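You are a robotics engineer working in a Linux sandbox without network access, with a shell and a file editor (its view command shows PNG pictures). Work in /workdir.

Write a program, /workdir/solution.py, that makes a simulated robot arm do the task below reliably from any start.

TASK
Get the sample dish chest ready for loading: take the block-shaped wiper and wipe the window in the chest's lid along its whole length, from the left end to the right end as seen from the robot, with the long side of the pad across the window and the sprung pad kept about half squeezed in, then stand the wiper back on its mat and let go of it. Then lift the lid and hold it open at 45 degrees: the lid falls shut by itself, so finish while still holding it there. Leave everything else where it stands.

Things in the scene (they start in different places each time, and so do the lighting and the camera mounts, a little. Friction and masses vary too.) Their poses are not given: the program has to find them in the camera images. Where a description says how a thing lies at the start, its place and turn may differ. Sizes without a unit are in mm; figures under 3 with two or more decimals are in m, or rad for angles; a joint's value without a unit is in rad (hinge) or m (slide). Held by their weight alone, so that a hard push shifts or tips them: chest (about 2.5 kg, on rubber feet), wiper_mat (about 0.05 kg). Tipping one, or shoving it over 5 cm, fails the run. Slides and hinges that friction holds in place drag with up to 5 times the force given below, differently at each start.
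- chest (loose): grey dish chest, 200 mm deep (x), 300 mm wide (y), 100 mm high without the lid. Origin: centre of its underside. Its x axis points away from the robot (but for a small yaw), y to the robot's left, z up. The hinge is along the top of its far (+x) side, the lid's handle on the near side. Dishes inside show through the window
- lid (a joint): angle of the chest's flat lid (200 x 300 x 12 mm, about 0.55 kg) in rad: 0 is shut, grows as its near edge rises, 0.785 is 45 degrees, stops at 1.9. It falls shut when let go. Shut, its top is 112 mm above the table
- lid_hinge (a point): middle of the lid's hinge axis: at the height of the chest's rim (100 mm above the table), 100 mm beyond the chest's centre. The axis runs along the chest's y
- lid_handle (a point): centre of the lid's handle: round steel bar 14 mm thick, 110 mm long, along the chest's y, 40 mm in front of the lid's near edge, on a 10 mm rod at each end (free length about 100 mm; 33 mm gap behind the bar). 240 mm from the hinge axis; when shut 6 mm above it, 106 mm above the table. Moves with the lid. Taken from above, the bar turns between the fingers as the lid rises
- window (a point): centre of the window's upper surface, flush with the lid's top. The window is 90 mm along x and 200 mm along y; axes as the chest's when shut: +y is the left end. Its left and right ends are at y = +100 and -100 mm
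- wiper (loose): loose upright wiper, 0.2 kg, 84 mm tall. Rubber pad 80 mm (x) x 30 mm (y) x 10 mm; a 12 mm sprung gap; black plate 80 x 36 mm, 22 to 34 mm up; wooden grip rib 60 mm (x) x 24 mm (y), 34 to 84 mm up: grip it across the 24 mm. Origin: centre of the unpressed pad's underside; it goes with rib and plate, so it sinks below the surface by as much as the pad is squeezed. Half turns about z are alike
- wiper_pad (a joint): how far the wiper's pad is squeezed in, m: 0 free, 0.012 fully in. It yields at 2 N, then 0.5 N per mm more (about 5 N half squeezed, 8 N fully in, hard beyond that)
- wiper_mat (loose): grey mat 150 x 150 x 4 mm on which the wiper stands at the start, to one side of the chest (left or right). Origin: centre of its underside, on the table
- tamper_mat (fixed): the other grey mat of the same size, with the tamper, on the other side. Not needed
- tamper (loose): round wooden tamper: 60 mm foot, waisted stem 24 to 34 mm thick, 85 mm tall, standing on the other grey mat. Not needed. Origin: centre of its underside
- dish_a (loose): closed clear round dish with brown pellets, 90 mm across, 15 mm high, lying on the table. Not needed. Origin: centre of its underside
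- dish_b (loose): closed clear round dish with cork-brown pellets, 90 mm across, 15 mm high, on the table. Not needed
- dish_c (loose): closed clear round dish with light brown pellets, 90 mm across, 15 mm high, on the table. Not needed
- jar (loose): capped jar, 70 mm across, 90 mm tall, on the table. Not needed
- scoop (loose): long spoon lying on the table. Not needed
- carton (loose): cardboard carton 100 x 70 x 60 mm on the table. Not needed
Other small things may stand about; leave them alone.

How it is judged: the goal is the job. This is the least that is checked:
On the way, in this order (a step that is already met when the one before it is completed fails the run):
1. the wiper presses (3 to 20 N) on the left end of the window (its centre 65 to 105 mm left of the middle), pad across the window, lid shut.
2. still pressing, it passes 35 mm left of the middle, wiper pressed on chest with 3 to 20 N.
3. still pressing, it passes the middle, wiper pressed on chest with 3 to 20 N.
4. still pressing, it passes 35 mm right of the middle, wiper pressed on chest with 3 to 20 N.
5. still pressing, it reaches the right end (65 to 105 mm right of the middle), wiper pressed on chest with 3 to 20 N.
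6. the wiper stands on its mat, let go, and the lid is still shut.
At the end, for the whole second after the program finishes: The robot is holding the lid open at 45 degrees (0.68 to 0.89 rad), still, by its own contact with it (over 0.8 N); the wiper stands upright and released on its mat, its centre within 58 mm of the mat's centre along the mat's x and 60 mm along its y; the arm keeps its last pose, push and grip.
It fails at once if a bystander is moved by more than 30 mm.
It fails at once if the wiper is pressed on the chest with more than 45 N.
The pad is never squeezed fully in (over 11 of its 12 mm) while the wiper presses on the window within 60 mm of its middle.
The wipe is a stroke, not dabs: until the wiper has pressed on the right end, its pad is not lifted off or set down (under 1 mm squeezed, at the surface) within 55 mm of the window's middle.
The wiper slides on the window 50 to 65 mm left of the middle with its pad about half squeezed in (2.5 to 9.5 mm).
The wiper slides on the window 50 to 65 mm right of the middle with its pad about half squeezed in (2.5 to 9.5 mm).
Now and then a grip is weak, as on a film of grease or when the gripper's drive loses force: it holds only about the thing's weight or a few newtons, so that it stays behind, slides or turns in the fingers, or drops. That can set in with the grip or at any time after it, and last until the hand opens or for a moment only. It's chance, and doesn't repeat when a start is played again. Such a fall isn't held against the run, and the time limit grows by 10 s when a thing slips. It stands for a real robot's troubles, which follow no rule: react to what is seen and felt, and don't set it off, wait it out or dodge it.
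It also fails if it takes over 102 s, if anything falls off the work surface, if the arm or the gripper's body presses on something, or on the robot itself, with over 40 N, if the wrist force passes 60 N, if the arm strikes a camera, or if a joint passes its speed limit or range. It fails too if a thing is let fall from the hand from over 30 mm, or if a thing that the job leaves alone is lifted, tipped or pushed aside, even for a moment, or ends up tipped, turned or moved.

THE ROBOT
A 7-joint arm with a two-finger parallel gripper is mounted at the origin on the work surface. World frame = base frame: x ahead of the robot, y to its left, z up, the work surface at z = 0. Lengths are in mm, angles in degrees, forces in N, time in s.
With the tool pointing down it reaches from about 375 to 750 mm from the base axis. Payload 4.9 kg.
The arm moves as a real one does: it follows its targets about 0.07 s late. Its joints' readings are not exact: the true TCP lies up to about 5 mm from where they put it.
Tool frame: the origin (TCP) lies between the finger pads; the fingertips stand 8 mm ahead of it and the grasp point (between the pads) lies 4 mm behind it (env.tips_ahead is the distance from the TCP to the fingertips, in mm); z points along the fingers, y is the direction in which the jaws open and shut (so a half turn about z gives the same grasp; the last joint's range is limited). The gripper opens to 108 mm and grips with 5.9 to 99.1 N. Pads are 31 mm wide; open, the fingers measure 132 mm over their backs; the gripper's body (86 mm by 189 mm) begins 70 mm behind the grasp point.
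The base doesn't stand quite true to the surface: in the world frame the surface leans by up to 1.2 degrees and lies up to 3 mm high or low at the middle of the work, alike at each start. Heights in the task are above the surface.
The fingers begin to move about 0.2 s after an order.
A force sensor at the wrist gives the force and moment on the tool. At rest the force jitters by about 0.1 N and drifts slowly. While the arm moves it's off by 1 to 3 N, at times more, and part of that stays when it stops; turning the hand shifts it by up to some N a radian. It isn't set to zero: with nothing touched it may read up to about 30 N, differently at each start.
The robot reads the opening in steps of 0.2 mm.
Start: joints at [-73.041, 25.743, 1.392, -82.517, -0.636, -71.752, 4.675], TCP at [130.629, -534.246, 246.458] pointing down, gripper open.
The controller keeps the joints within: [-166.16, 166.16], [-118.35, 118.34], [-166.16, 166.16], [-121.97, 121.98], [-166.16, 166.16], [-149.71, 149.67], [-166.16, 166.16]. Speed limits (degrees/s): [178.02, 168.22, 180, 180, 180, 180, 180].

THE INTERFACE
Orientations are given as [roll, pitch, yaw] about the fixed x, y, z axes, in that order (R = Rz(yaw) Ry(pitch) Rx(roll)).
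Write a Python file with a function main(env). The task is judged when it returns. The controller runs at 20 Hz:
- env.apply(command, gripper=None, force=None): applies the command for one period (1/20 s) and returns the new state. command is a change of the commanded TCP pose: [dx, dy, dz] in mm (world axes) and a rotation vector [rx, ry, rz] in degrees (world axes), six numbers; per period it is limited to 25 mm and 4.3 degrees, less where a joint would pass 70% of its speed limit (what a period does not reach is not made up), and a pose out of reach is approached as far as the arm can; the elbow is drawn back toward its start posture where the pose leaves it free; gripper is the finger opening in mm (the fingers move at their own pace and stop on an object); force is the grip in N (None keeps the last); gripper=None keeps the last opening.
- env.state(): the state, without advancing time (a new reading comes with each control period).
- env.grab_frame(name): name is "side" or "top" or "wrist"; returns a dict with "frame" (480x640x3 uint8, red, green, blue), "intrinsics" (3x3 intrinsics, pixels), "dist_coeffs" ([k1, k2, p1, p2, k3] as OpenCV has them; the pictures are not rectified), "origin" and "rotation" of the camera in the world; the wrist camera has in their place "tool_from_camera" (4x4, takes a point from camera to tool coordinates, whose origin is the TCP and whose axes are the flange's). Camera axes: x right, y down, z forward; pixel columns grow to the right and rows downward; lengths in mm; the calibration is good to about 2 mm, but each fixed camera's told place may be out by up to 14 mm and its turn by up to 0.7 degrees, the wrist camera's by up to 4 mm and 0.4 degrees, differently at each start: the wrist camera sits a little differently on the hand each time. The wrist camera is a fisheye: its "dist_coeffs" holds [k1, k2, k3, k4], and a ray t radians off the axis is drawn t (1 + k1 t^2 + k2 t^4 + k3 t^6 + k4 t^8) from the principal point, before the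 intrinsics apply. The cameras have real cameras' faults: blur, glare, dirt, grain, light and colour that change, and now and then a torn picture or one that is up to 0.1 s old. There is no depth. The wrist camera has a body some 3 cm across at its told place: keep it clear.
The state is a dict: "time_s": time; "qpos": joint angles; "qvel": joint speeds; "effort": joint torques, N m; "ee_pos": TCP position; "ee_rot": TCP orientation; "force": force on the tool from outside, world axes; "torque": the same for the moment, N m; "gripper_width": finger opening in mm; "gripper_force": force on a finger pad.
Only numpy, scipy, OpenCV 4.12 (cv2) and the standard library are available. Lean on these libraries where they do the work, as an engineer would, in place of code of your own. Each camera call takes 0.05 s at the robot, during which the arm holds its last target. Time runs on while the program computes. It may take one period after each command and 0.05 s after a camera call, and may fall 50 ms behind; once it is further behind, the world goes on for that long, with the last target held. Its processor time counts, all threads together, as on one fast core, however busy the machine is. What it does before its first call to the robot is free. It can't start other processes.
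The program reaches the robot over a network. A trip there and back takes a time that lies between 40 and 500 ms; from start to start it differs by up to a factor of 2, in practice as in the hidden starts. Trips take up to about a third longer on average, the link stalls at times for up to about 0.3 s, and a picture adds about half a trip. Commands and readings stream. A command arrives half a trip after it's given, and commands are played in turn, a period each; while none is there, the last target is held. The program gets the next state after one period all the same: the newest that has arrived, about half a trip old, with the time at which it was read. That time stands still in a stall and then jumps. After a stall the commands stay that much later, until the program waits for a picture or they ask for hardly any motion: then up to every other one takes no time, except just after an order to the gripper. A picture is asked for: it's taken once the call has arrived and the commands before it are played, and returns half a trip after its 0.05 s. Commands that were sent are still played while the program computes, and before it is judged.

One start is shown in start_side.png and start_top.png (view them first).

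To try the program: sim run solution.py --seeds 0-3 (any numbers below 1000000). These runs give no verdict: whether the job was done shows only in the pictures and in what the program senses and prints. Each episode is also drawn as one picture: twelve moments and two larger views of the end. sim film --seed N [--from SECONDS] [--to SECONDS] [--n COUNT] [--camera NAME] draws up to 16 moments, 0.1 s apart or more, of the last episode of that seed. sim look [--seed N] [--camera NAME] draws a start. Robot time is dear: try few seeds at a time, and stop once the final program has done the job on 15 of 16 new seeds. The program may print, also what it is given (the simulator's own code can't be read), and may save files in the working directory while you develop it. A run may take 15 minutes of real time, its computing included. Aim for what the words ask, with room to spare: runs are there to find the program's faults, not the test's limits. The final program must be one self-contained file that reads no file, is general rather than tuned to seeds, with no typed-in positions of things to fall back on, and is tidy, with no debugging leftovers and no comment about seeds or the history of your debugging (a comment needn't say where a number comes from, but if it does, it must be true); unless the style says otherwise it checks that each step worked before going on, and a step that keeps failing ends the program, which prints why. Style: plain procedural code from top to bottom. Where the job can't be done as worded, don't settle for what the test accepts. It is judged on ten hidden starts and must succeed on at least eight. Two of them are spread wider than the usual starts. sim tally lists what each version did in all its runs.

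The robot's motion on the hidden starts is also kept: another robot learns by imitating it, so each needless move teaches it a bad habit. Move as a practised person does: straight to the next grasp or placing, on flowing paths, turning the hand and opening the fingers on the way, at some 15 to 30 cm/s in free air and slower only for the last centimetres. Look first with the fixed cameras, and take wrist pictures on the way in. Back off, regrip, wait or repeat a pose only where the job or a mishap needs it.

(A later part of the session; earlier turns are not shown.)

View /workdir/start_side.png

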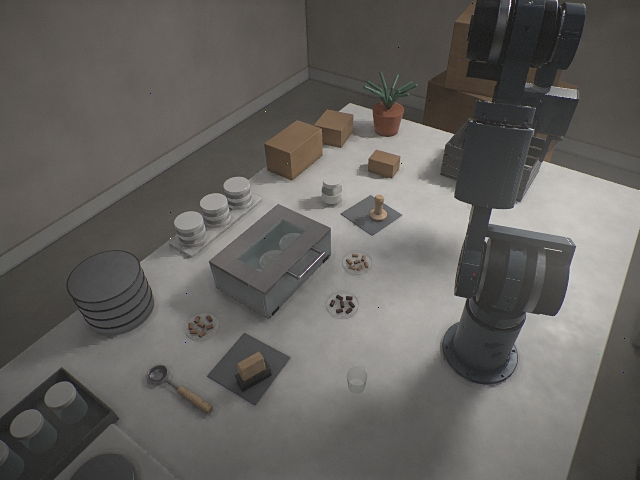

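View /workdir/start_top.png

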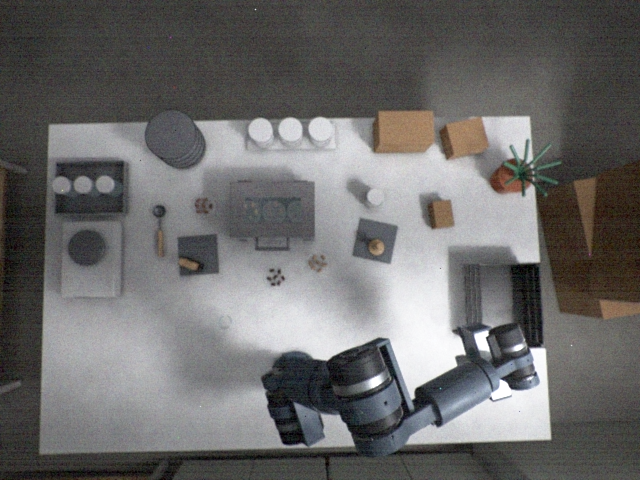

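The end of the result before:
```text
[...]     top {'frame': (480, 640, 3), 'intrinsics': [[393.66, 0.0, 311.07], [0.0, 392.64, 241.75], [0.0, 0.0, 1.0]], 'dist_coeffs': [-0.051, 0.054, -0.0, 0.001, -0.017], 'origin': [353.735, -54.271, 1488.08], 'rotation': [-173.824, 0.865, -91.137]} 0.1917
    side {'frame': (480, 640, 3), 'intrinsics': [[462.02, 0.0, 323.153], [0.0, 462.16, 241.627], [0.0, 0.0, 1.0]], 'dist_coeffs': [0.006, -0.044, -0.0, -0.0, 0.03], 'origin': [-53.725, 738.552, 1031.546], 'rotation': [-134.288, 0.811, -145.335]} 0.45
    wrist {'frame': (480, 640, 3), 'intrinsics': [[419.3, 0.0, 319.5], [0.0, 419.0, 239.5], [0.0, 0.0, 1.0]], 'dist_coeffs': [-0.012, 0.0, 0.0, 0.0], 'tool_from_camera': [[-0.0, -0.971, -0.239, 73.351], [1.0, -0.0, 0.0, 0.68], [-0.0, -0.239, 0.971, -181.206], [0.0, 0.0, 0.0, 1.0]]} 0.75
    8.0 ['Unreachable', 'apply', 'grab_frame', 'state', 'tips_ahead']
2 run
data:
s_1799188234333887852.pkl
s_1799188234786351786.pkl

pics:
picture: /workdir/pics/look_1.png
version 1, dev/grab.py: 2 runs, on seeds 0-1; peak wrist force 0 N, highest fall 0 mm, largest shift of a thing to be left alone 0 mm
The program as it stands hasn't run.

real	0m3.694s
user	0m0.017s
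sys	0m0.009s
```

```bash
cd /workdir; for s in 3 4 5 6 7 8 9 10 11 12 13; do sim look --seed $s --camera top; done; ls pics; python3 -c "
import cv2,numpy as np
a=cv2.imread('pics/look_1.png');print(a.shape)
im=[cv2.imread('pics/look_%d.png'%i) for i in range(2,13)];print(im[0].shape)
"
```

View /workdir/pics/look_1.png

```text
picture: /workdir/pics/look_2.png
picture: /workdir/pics/look_3.png
picture: /workdir/pics/look_4.png
picture: /workdir/pics/look_5.png
picture: /workdir/pics/look_6.png
picture: /workdir/pics/look_7.png
picture: /workdir/pics/look_8.png
picture: /workdir/pics/look_9.png
picture: /workdir/pics/look_10.png
picture: /workdir/pics/look_11.png
picture: /workdir/pics/look_12.png
look_1.png
look_10.png
look_11.png
look_12.png
look_2.png
look_3.png
look_4.png
look_5.png
look_6.png
look_7.png
look_8.png
look_9.png
(480, 640, 3)
(480, 640, 3)
```

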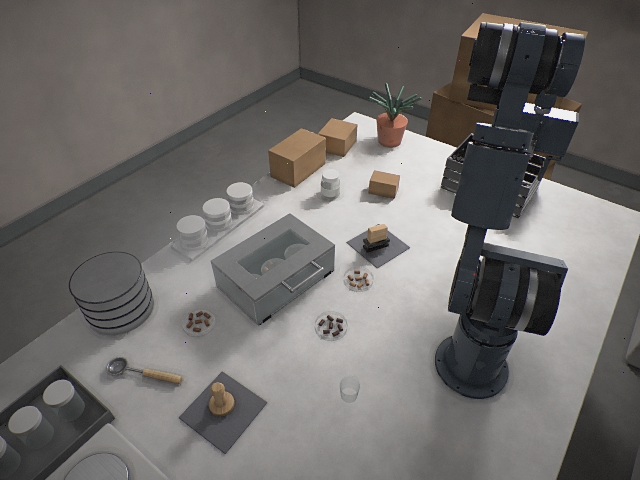

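```bash
cd /workdir; python3 -c "
import cv2,numpy as np
im=[cv2.imread('pics/look_%d.png'%i) for i in range(2,13)]+[cv2.imread('start_top.png')]
im=[cv2.resize(i[110:350,120:480],None,fx=1.6,fy=1.6,interpolation=cv2.INTER_CUBIC) for i in im]
cv2.imwrite('m.png',np.vstack([np.hstack(im[i:i+3]) for i in range(0,12,3)]))
"
```

View /workdir/m.png

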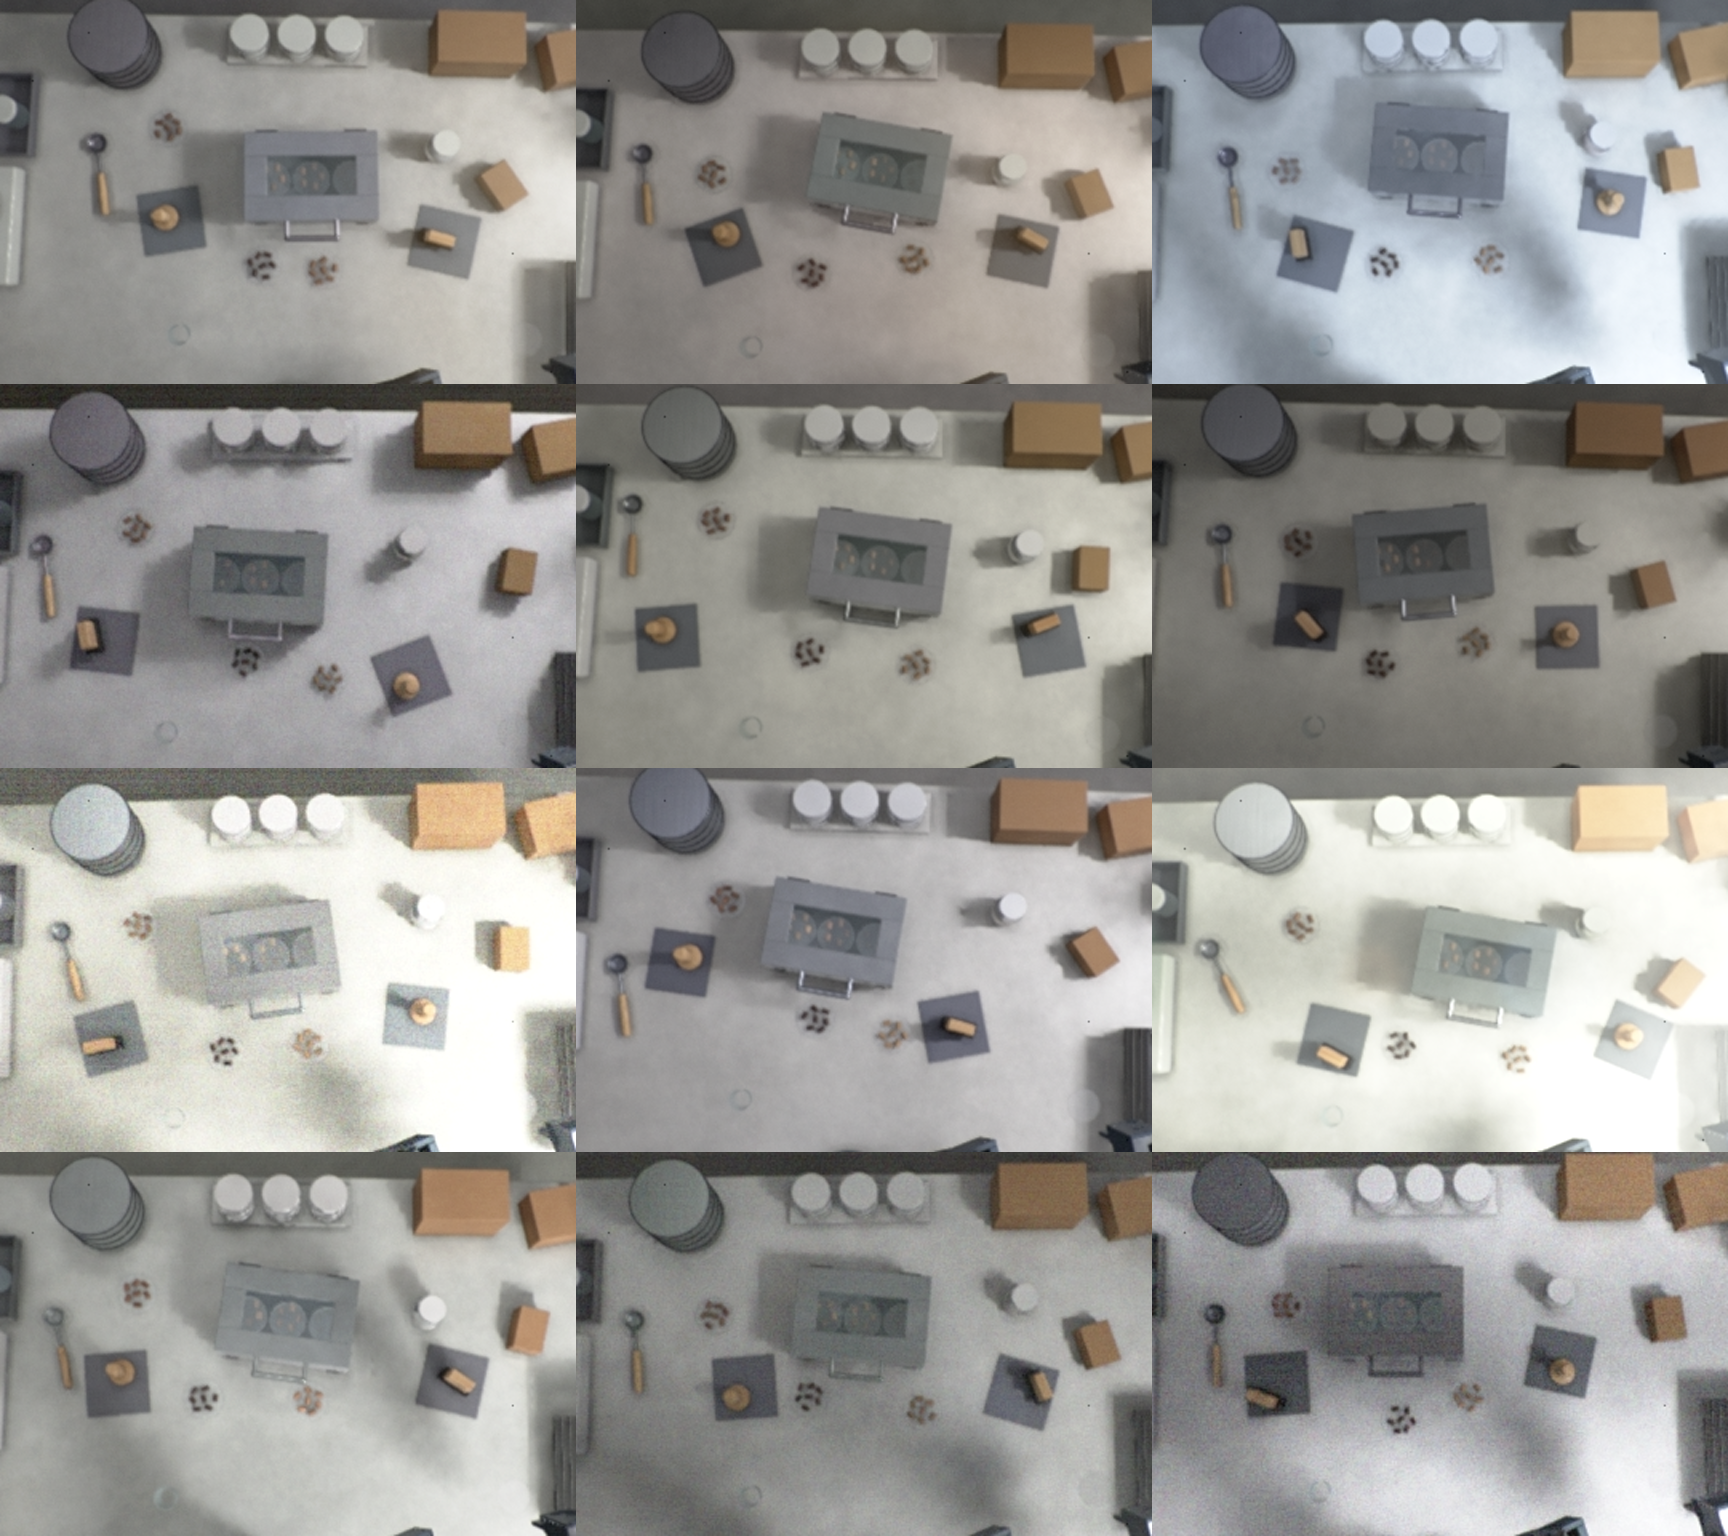

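```bash
cd /workdir; cat > dev/grab.py <<'E'
import numpy as np, pickle, time, os
def main(env):
    d={}
    for n in ("top","side","wrist"):
        d[n]=env.grab_frame(n)
    d['state']=env.state()
    tag='%.3f'%d['top']['origin'][0]
    print(tag, d['state']['time_s'])
    pickle.dump(d,open('/workdir/data/s_%s.pkl'%tag,'wb'))
E
rm data/*; sim run dev/grab.py --seeds 0-23 > g.log; python3 - <<'E'
import re,os,pickle,cv2,numpy as np
t=open('/workdir/g.log').read()
for s,tag,tt in re.findall(r'seed (\d+):.*?printed:\s+(\S+) (\S+)',t,re.S):
    os.rename('/workdir/data/s_%s.pkl'%tag,'/workdir/data/start%s.pkl'%s); print(s,tag,tt,end=' | ')
im=[pickle.load(open('/workdir/data/start%d.pkl'%i,'rb'))['wrist']['frame'][...,::-1] for i in range(6)]
cv2.imwrite('/workdir/m.png',np.vstack([np.hstack(im[i:i+3]) for i in (0,3)]))
E
```

View /workdir/m.png

```text
0 381.099 0.6667 | 1 353.735 0.75 | 2 372.213 1.0833 | 3 384.309 0.9417 | 4 356.431 0.95 | 5 367.818 1.1083 | 6 391.466 0.6667 | 7 348.486 0.7167 | 8 389.671 0.7583 | 9 373.341 0.6583 | 10 395.331 0.9083 | 11 360.522 0.8417 | 12 373.247 0.7833 | 13 392.092 0.7833 | 14 387.874 0.775 | 15 369.726 0.7167 | 16 362.947 0.8333 | 17 391.280 0.8333 | 18 380.756 0.925 | 19 395.441 0.7833 | 20 390.507 0.8583 | 21 389.484 0.7333 | 22 356.994 0.9 | 23 379.514 0.8667 |
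```

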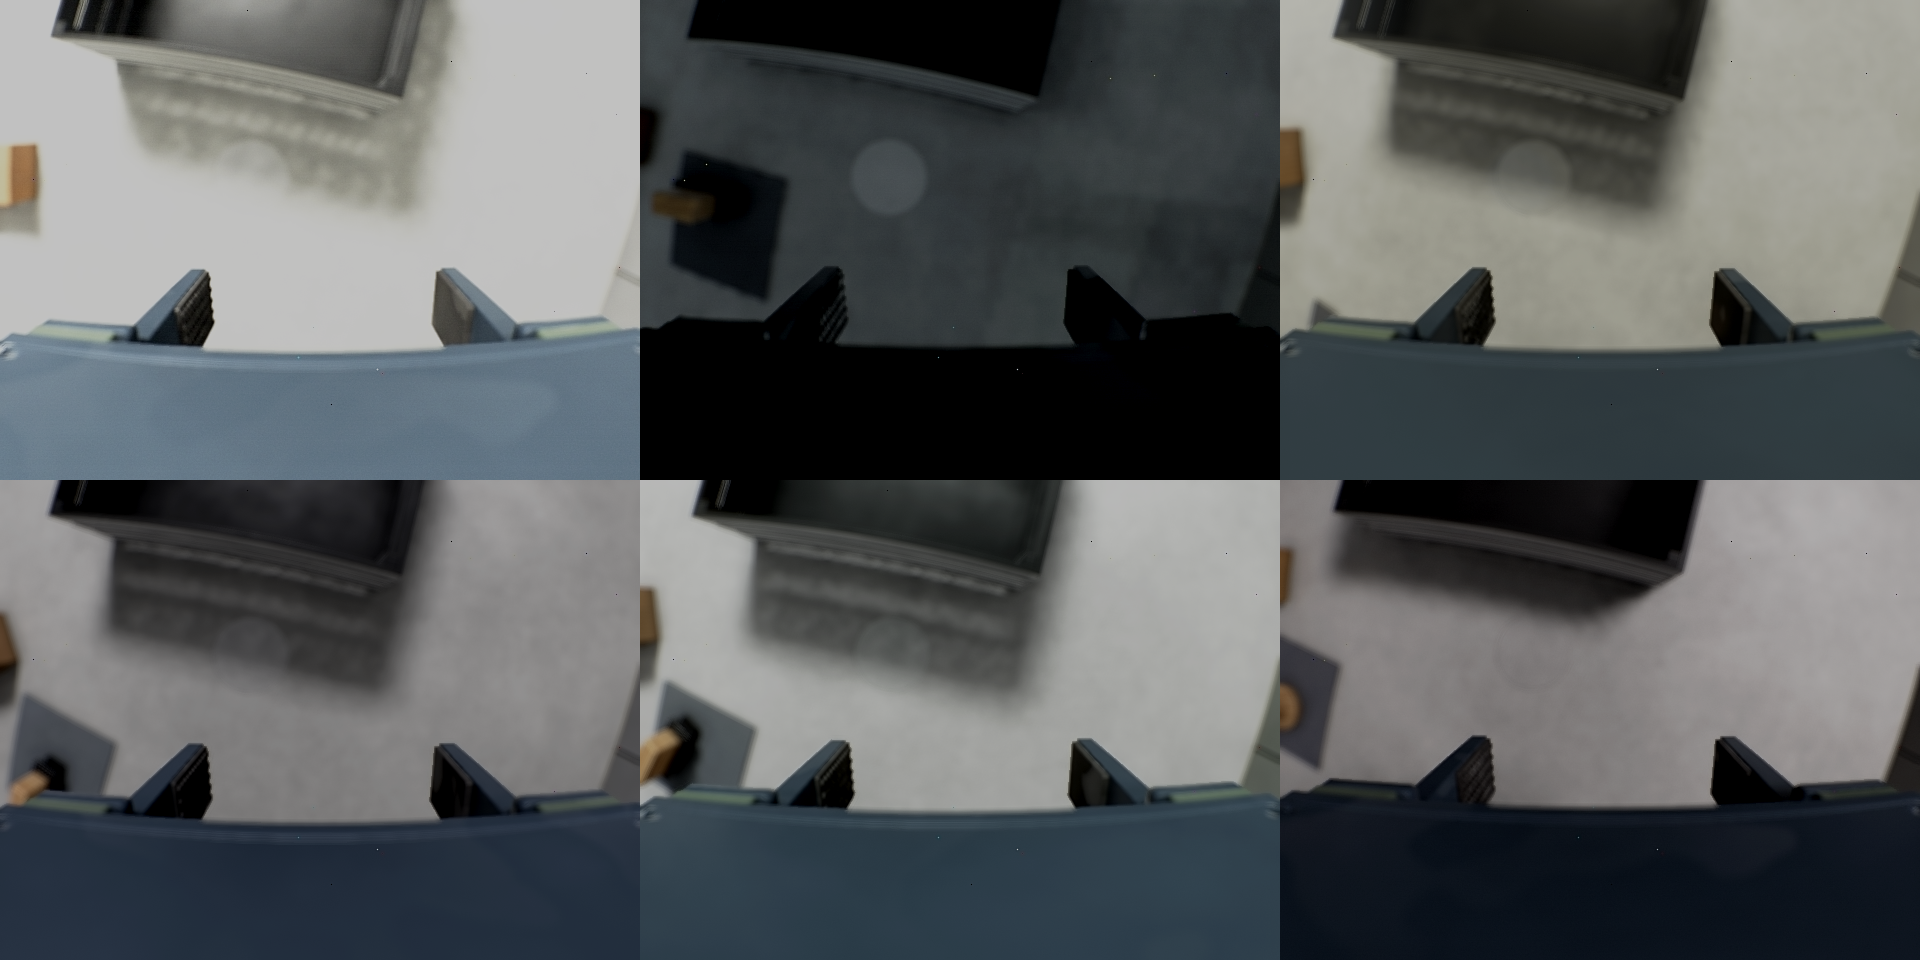

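```bash
cd /workdir; python3 - <<'E'
import pickle,cv2,numpy as np
D=[pickle.load(open('/workdir/data/start%d.pkl'%i,'rb')) for i in range(24)]
im=[d['side']['frame'][150:470,120:500,::-1] for d in D]
cv2.imwrite('/workdir/m.png',np.vstack([np.hstack(im[i:i+5]) for i in range(0,20,5)]))
for i,d in enumerate(D): print(i,[int(np.median(d[k]['frame'][150:330,150:450])) for k in('top','side','wrist')], np.round(d['wrist']['tool_from_camera'][:3,3],2))
im=[cv2.resize(D[i]['wrist']['frame'][240:380,100:540,::-1],None,fx=4,fy=4,interpolation=cv2.INTER_CUBIC) for i in (0,4)]
cv2.imwrite('/workdir/m2.png',np.vstack(im))
E
```

View /workdir/m.png

View /workdir/m2.png

```text
0 [150, 143, 192] [  73.35    0.68 -181.21]
1 [170, 150, 56] [  73.35    0.68 -181.21]
2 [139, 145, 141] [  73.36    0.68 -181.2 ]
3 [149, 131, 124] [  73.35    0.68 -181.21]
4 [138, 123, 156] [  73.35    0.68 -181.21]
5 [174, 187, 126] [  73.36    0.68 -181.2 ]
6 [150, 129, 158] [  73.35    0.68 -181.21]
7 [149, 169, 136] [  73.35    0.68 -181.2 ]
8 [113, 143, 110] [  73.36    0.68 -181.2 ]
9 [220, 134, 132] [  73.35    0.68 -181.2 ]
10 [167, 127, 163] [  73.35    0.68 -181.21]
11 [222, 157, 156] [  73.35    0.68 -181.2 ]
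12 [164, 124, 113] [  73.36    0.68 -181.21]
13 [134, 122, 157] [  73.36    0.68 -181.2 ]
14 [164, 175, 163] [  73.36    0.68 -181.21]
15 [155, 134, 190] [  73.36    0.68 -181.21]
16 [153, 149, 132] [  73.36    0.68 -181.2 ]
17 [159, 152, 115] [  73.36    0.68 -181.2 ]
18 [217, 171, 110] [  73.36    0.68 -181.2 ]
19 [139, 159, 101] [  73.36    0.68 -181.2 ]
20 [143, 134, 95] [  73.35    0.68 -181.21]
21 [158, 152, 91] [  73.35    0.68 -181.2 ]
22 [133, 143, 92] [  73.35    0.68 -181.2 ]
23 [134, 152, 192] [  73.36    0.68 -181.2 ]
```

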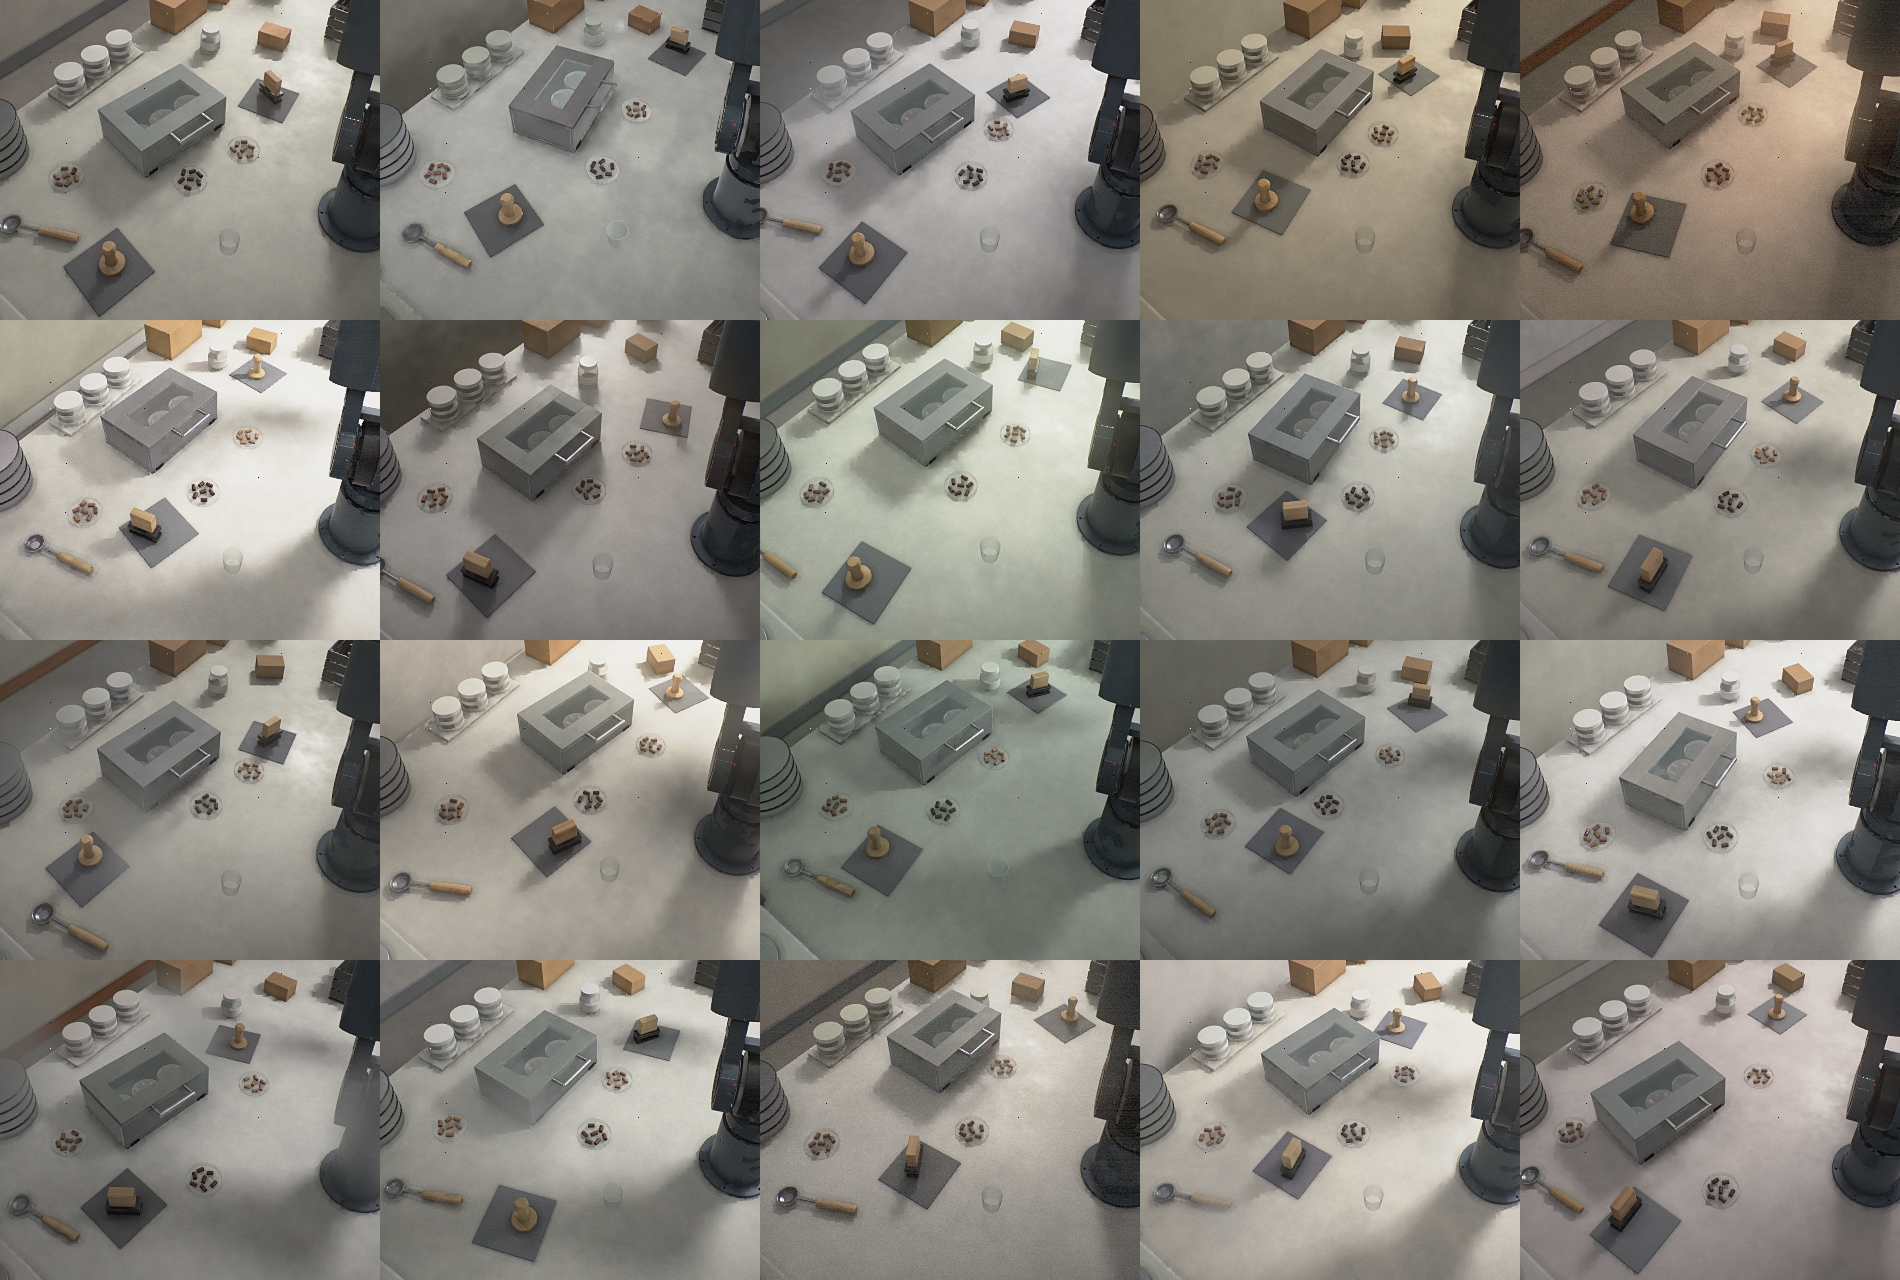

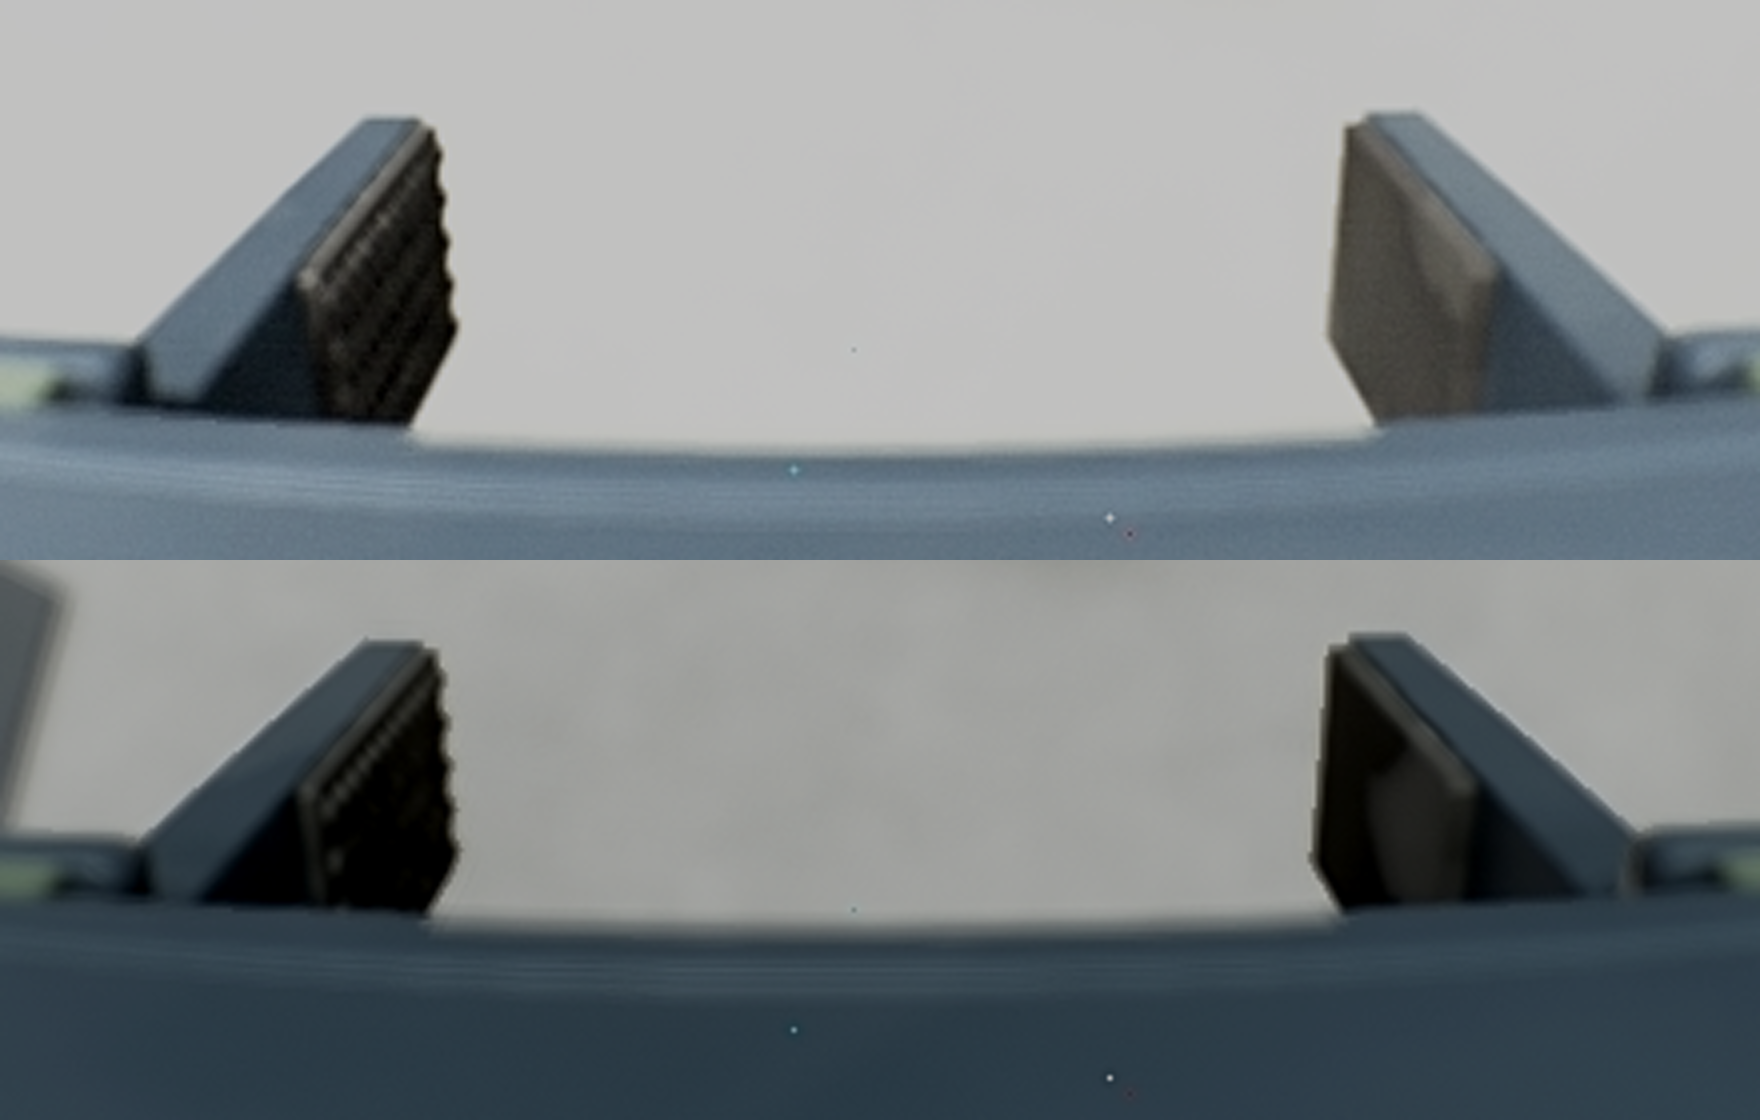

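```bash
cd /workdir; cat > dev/vis.py <<'E'
import itertools

import cv2
import numpy as np
from scipy.interpolate import BSpline
from scipy.optimize import least_squares
from scipy.spatial.transform import Rotation, Slerp

# Shapes, in mm. A box is (lowest corner, highest corner) in its thing's frame.
LID_TOP = 112.0
MAT_TOP = 4.0
HINGE = np.array([100.0, 0.0, 100.0])
HANDLE = np.array([-140.0, 0.0, 106.0])
RIB = ((-30, -12, 34), (30, 12, 84))
PLATE = ((-40, -18, 22), (40, 18, 34))
PAD = ((-40, -15, 0), (40, 15, 10))
UP = np.array([0.0, 0.0, 1.0])


# ---------------------------------------------------------------- poses

def pose(position=(0, 0, 0), angles=(0, 0, 0)):
    """4x4 pose from a position and [roll, pitch, yaw] in degrees."""
    T = np.eye(4)
    T[:3, :3] = Rotation.from_euler("xyz", angles, degrees=True).as_matrix()
    T[:3, 3] = position
    return T


def transform(T, points):
    return np.asarray(points, float) @ T[:3, :3].T + T[:3, 3]


def yaw_of(T):
    return np.degrees(np.arctan2(T[1, 0], T[0, 0]))


def corners(box):
    return np.array(list(itertools.product(*zip(*box))), float)


# ---------------------------------------------------------------- pictures

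def make_view(shot, hand):
    fisheye = "tool_from_camera" in shot
    camera = hand @ np.array(shot["tool_from_camera"]) if fisheye else pose(shot["origin"], shot["rotation"])
    image = cv2.medianBlur(shot["frame"], 3) if fisheye else shot["frame"]
    image = image.astype(np.float32)
    image /= np.maximum(np.percentile(image[100:330:4, 100:540:4], 70, axis=(0, 1)), 1).astype(np.float32)
    return {"image": image, "camera": camera, "fisheye": fisheye, "hand": hand,
            "K": np.array(shot["intrinsics"], float), "D": np.array(shot["dist_coeffs"], float)}


def project(view, points):
    local = transform(np.linalg.inv(view["camera"]), points).reshape(-1, 1, 3)
    local[..., 2] = np.maximum(local[..., 2], 1.0)
    lens = cv2.fisheye if view["fisheye"] else cv2
    return lens.projectPoints(local, np.zeros(3), np.zeros(3), view["K"], view["D"])[0].reshape(-1, 2)


def find_dark_rectangle(view, centre, reach, height, outlines, yaws, allowed=None):
    """Best (score, pose) of concentric level rectangles, each darker inside than outside."""
    cell, coarse = 3.0, 8
    n = coarse * int(2 * reach / cell / coarse + 1)
    middle = (n - 1) / 2
    ticks = (np.arange(n // coarse) * coarse + (coarse - 1) / 2 - middle) * cell
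    x, y = np.meshgrid(ticks + centre[0], ticks + centre[1])
    pixels = project(view, np.dstack([x, y, np.full_like(x, height)])).reshape(*x.shape, 2)
    grey = np.log(view["image"].mean(axis=2) + 0.1)
    plan = cv2.remap(grey, cv2.resize(pixels.astype(np.float32), (n, n)), None, cv2.INTER_LINEAR,
                     borderMode=cv2.BORDER_REPLICATE)
    plan = cv2.GaussianBlur(plan, (0, 0), 1.0)
    best = (-np.inf, None)
    for yaw in yaws:
        turn = cv2.getRotationMatrix2D((middle, middle), float(yaw), 1.0)
        turned = cv2.warpAffine(plan, turn, (n, n), borderMode=cv2.BORDER_REPLICATE)
        sides = []
        for axis in (0, 1):
            slope = np.tanh(cv2.Sobel(turned, -1, 1 - axis, axis) / 0.25)
            for size in outlines:
                length, offset = int(size[1 - axis] / cell) | 1, round(size[axis] / 2 / cell)
                line = cv2.blur(slope, (length, 1) if axis else (1, length))
                sides += [np.roll(line, -offset, 1 - axis), -np.roll(line, offset, 1 - axis)]
        score = (np.mean(sides, axis=0) + np.min(sides[:4], axis=0)) / 2
        _, top, _, where = cv2.minMaxLoc(score)
        if top > best[0]:
            shift = (np.array(where) - middle) * cell
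            best = (top, pose([*centre[:2], 0], [0, 0, yaw]) @ pose([*shift, 0]))
    return best


def wood_and_black(view):
    """Two maps of a picture: how wooden and how black each pixel looks."""
    image = cv2.GaussianBlur(view["image"], (0, 0), 0.7)
    grey = image.mean(axis=2)
    wood = np.clip((image[..., 0] - image[..., 2]) / (grey + 0.15) / 0.35, 0, 1)
    return np.dstack([wood, np.clip(1 - grey / 0.6, 0, 1) * (1 - wood)])


def match_wiper(view, guesses, reach):
    """Slide the wiper's outline about each guessed pose; returns the best (score, pose)."""
    origin = view["camera"][:3, 3]
    centre = transform(guesses[0], [0, 0, 55])
    per_mm = view["K"][0, 0] / np.linalg.norm(centre - origin)
    scale = 0.6 / per_mm
    half, slack = 48, int(0.6 * reach)
    anchor = project(view, centre)[0]
    crop = np.column_stack([scale * np.eye(2), half + slack - scale * anchor])
    patch = cv2.warpAffine(wood_and_black(view), crop, (2 * (half + slack) + 1,) * 2)
    best = (-np.inf, None)
    for guess in guesses:
        template = np.zeros((2 * half + 1, 2 * half + 1, 2), np.uint8)
        for box, colour in ((PAD, (0, 130)), (PLATE, (0, 130)), (RIB, (255, 0))):
            outline = (project(view, transform(guess, corners(box))) - anchor) * scale + half
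            cv2.fillConvexPoly(template, cv2.convexHull(np.int32(outline * 16)), colour, cv2.LINE_8, 4)
        template = cv2.GaussianBlur(template.astype(np.float32), (0, 0), max(1.0, scale))
        _, top, _, where = cv2.minMaxLoc(cv2.matchTemplate(patch, template, cv2.TM_CCOEFF_NORMED))
        if top > best[0]:
            best = (top, guess, (np.array(where) - slack) / scale)
    top, guess, shift = best
    jacobian = (project(view, centre + np.eye(3)[:2]) - anchor).T
    return top, pose([*np.linalg.solve(jacobian, shift), 0]) @ guess


def survey(top, side):
    cs, chest = find_dark_rectangle(top, (560, 0), 420, LID_TOP, [(200, 300), (90, 200)], np.arange(-36, 37, 2))
    out = []
    for sign in (1, -1):
        ms, mat = find_dark_rectangle(top, chest[:3, 3] + [-100, sign * 370, 0], 290, MAT_TOP, [(150, 150)], np.arange(-45, 45, 4))
        guesses = [pose(mat[:3, 3] + MAT_TOP * UP, [0, 0, yaw]) for yaw in range(-90, 90, 10)]
        out.append((ms, mat, [match_wiper(v, guesses, 75) for v in (top, side)]))
    return cs, chest, out
E
cat > dev/t1.py <<'E'
import sys,pickle,time; sys.path.insert(0,'/workdir/dev')
from vis import *
cv2.setNumThreads(1)
ims=[]
for i in range(24):
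    d=pickle.load(open('/workdir/data/start%d.pkl'%i,'rb'))
    t=time.time()
    top,side=[make_view(d[k],None) for k in('top','side')]
    cs,chest,out=survey(top,side)
    print(i,'%.2fs'%(time.time()-t),'chest %.2f'%cs,chest[:2,3].round(),round(yaw_of(chest)),end=' ')
    im=cv2.resize(d['top']['frame'][...,::-1],None,fx=2,fy=2)
    def dr(T,b,c):
        cv2.polylines(im,[cv2.convexHull(np.int32(project(top,transform(T,corners(b)))*2+1))],True,c,1)
    dr(chest,((-100,-150,112),(100,150,112)),(0,0,255))
    for ms,mat,w in out:
        print('| mat %.2f'%ms,mat[:2,3].round(),'w %.2f %.2f'%(w[0][0],w[1][0]),(w[0][1]-w[1][1])[:2,3].round(),round(yaw_of(w[0][1])),round(yaw_of(w[1][1])),end=' ')
        dr(mat,((-75,-75,4),(75,75,4)),(0,255,0))
    w=max(out,key=lambda o:o[2][0][0]+o[2][1][0])[2]
    dr(w[0][1],RIB,(255,0,0))
    print()
    ims.append(cv2.resize(im[280:640,260:920],None,fx=.72,fy=.72,interpolation=cv2.INTER_AREA))
cv2.imwrite('/workdir/m.png',np.vstack([np.hstack(ims[i:i+4]) for i in range(0,24,4)]))
E
python3 dev/t1.py
```

View /workdir/m.png

```text
0 0.36s chest 0.24 [  72. -267.] -22 | mat 0.54 [-216.   -5.] w 0.16 0.10 [-118.  -23.] 80 70 | mat 0.67 [ -11. -781.] w 0.24 0.27 [-88.  34.] -60 -80 
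1 0.33s chest 0.30 [ 415. -510.] 22 | mat 0.52 [ 397. -428.] w 0.92 0.83 [ 5. 15.] 0 0 | mat 0.42 [ 101. -673.] w 0.14 0.16 [-2. 98.] 0 -80 
2 0.31s chest 0.52 [613.  68.] -10 | mat 1.00 [444. 472.] w 0.79 0.79 [  6. -35.] 0 -50 | mat 1.00 [ 440. -237.] w 0.88 0.93 [ -1. -19.] 60 70 
3 0.31s chest 0.35 [570. -55.] 6 | mat 0.98 [473. 278.] w 0.79 0.80 [  6. -36.] -20 -60 | mat 0.97 [ 441. -373.] w 0.92 0.76 [-1. -8.] 80 80 
4 0.31s chest 0.29 [ 476. -413.] 26 | mat 0.57 [ 430. -365.] w 0.84 0.62 [  6. -43.] 60 80 | mat 0.68 [ 228. -843.] w 0.15 0.18 [-74.  36.] 10 20 
5 0.32s chest 0.31 [630. -19.] -2 | mat 0.98 [422. 279.] w 0.98 0.92 [ 3. -7.] 10 10 | mat 0.98 [ 526. -423.] w 0.83 0.68 [-59. 102.] 30 0 
6 0.32s chest 0.33 [ 822. -338.] 36 | mat 0.43 [603.  18.] w 0.14 0.28 [-36. -61.] -50 -80 | mat 0.51 [ 680. -804.] w 0.54 0.46 [ 20. -35.] -10 50 
7 0.32s chest 0.29 [ 570. -392.] 14 | mat 0.43 [637. -56.] w 0.17 0.28 [-22.  56.] 70 -80 | mat 0.56 [ 181. -866.] w 0.19 0.19 [27. -1.] 0 20 
8 0.33s chest 0.33 [598.   2.] 14 | mat 1.00 [464. 277.] w 0.77 0.90 [9. 7.] 40 40 | mat 0.99 [ 429. -334.] w 0.83 0.79 [15. -8.] 0 -80 
9 0.33s chest 0.27 [440. 479.] -24 | mat 0.55 [ 639. 1028.] w 0.57 0.00 [-21.  51.] 0 -90 | mat 0.56 [22. 22.] w 0.13 0.15 [-26.   4.] -10 30 
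10 0.33s chest 0.37 [517. 404.] 28 | mat 0.53 [497. 794.] w 0.16 0.00 [-36.  -7.] 30 -90 | mat 0.44 [ 380. -267.] w 0.87 0.96 [  2. -24.] 80 80 
11 0.33s chest 0.38 [537. -98.] -14 | mat 0.99 [367. 256.] w 0.91 0.93 [-31.  -3.] 60 60 | mat 0.87 [ 364. -452.] w 0.86 0.63 [-14. -53.] 0 80 
12 0.32s chest 0.40 [624. -10.] -8 | mat 0.99 [476. 394.] w 0.83 0.80 [ 12. -28.] -10 -50 | mat 0.99 [ 481. -397.] w 0.95 0.69 [-7. -2.] 60 70 
13 0.32s chest 0.32 [635.   6.] -6 | mat 0.99 [478. 287.] w 0.85 0.82 [ 36. -17.] -10 -60 | mat 0.99 [ 459. -371.] w 0.93 0.56 [-40.  76.] 20 0 
14 0.31s chest 0.42 [561.  87.] 8 | mat 1.00 [367. 449.] w 0.92 0.84 [-11.   8.] 20 20 | mat 0.99 [ 519. -285.] w 0.87 0.81 [ -2. -11.] 40 -70 
15 0.32s chest 0.36 [404. 470.] -12 | mat 0.51 [494. 798.] w 0.33 0.00 [-90. -10.] 10 -90 | mat 0.52 [ 9. 15.] w 0.10 0.22 [-55.  -4.] -10 0 
16 0.32s chest 0.40 [ 353. -325.] -34 | mat 0.51 [ -15. -110.] w 0.22 0.12 [-55.  52.] -30 -90 | mat 0.61 [  87. -708.] w 0.19 0.07 [-58.  63.] -90 -80 
17 0.32s chest 0.23 [338. 345.] 36 | mat 0.38 [485. 796.] w 0.21 0.00 [-31.  22.] 10 -80 | mat 0.63 [ -41. -192.] w 0.11 0.12 [-20.   5.] -70 -30 
18 0.30s chest 0.49 [587. -28.] -10 | mat 0.99 [446. 288.] w 0.90 0.91 [  8. -15.] -80 -80 | mat 0.96 [ 489. -323.] w 0.86 0.82 [ 16. -34.] 30 -70 
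19 0.29s chest 0.30 [  74. -248.] -24 | mat 0.49 [10. 52.] w 0.10 0.12 [-43.  22.] 50 20 | mat 0.60 [  -1. -759.] w 0.25 0.21 [ 9. 83.] -60 10 
20 0.29s chest 0.52 [ 559. -131.] 4 | mat 1.00 [392. 204.] w 0.70 0.89 [-15. -13.] 10 0 | mat 0.99 [ 560. -430.] w 0.78 0.61 [-54. 100.] 30 0 
21 0.29s chest 0.31 [455. 514.] -26 | mat 0.44 [509. 807.] w 0.20 0.00 [37. 14.] -40 70 | mat 0.52 [30. 14.] w 0.08 0.13 [71.  4.] -10 30 
22 0.30s chest 0.34 [453. 469.] -22 | mat 0.48 [494. 786.] w 0.19 0.03 [-21.  91.] 50 -60 | mat 0.41 [14. -2.] w 0.06 0.12 [   1. -115.] -50 30 
23 0.31s chest 0.28 [ 467. -524.] 26 | mat 0.52 [ 432. -454.] w 0.76 0.63 [ 10. -38.] 70 -90 | mat 0.57 [ 159. -838.] w 0.45 0.25 [ 7. 52.] 10 -30
```

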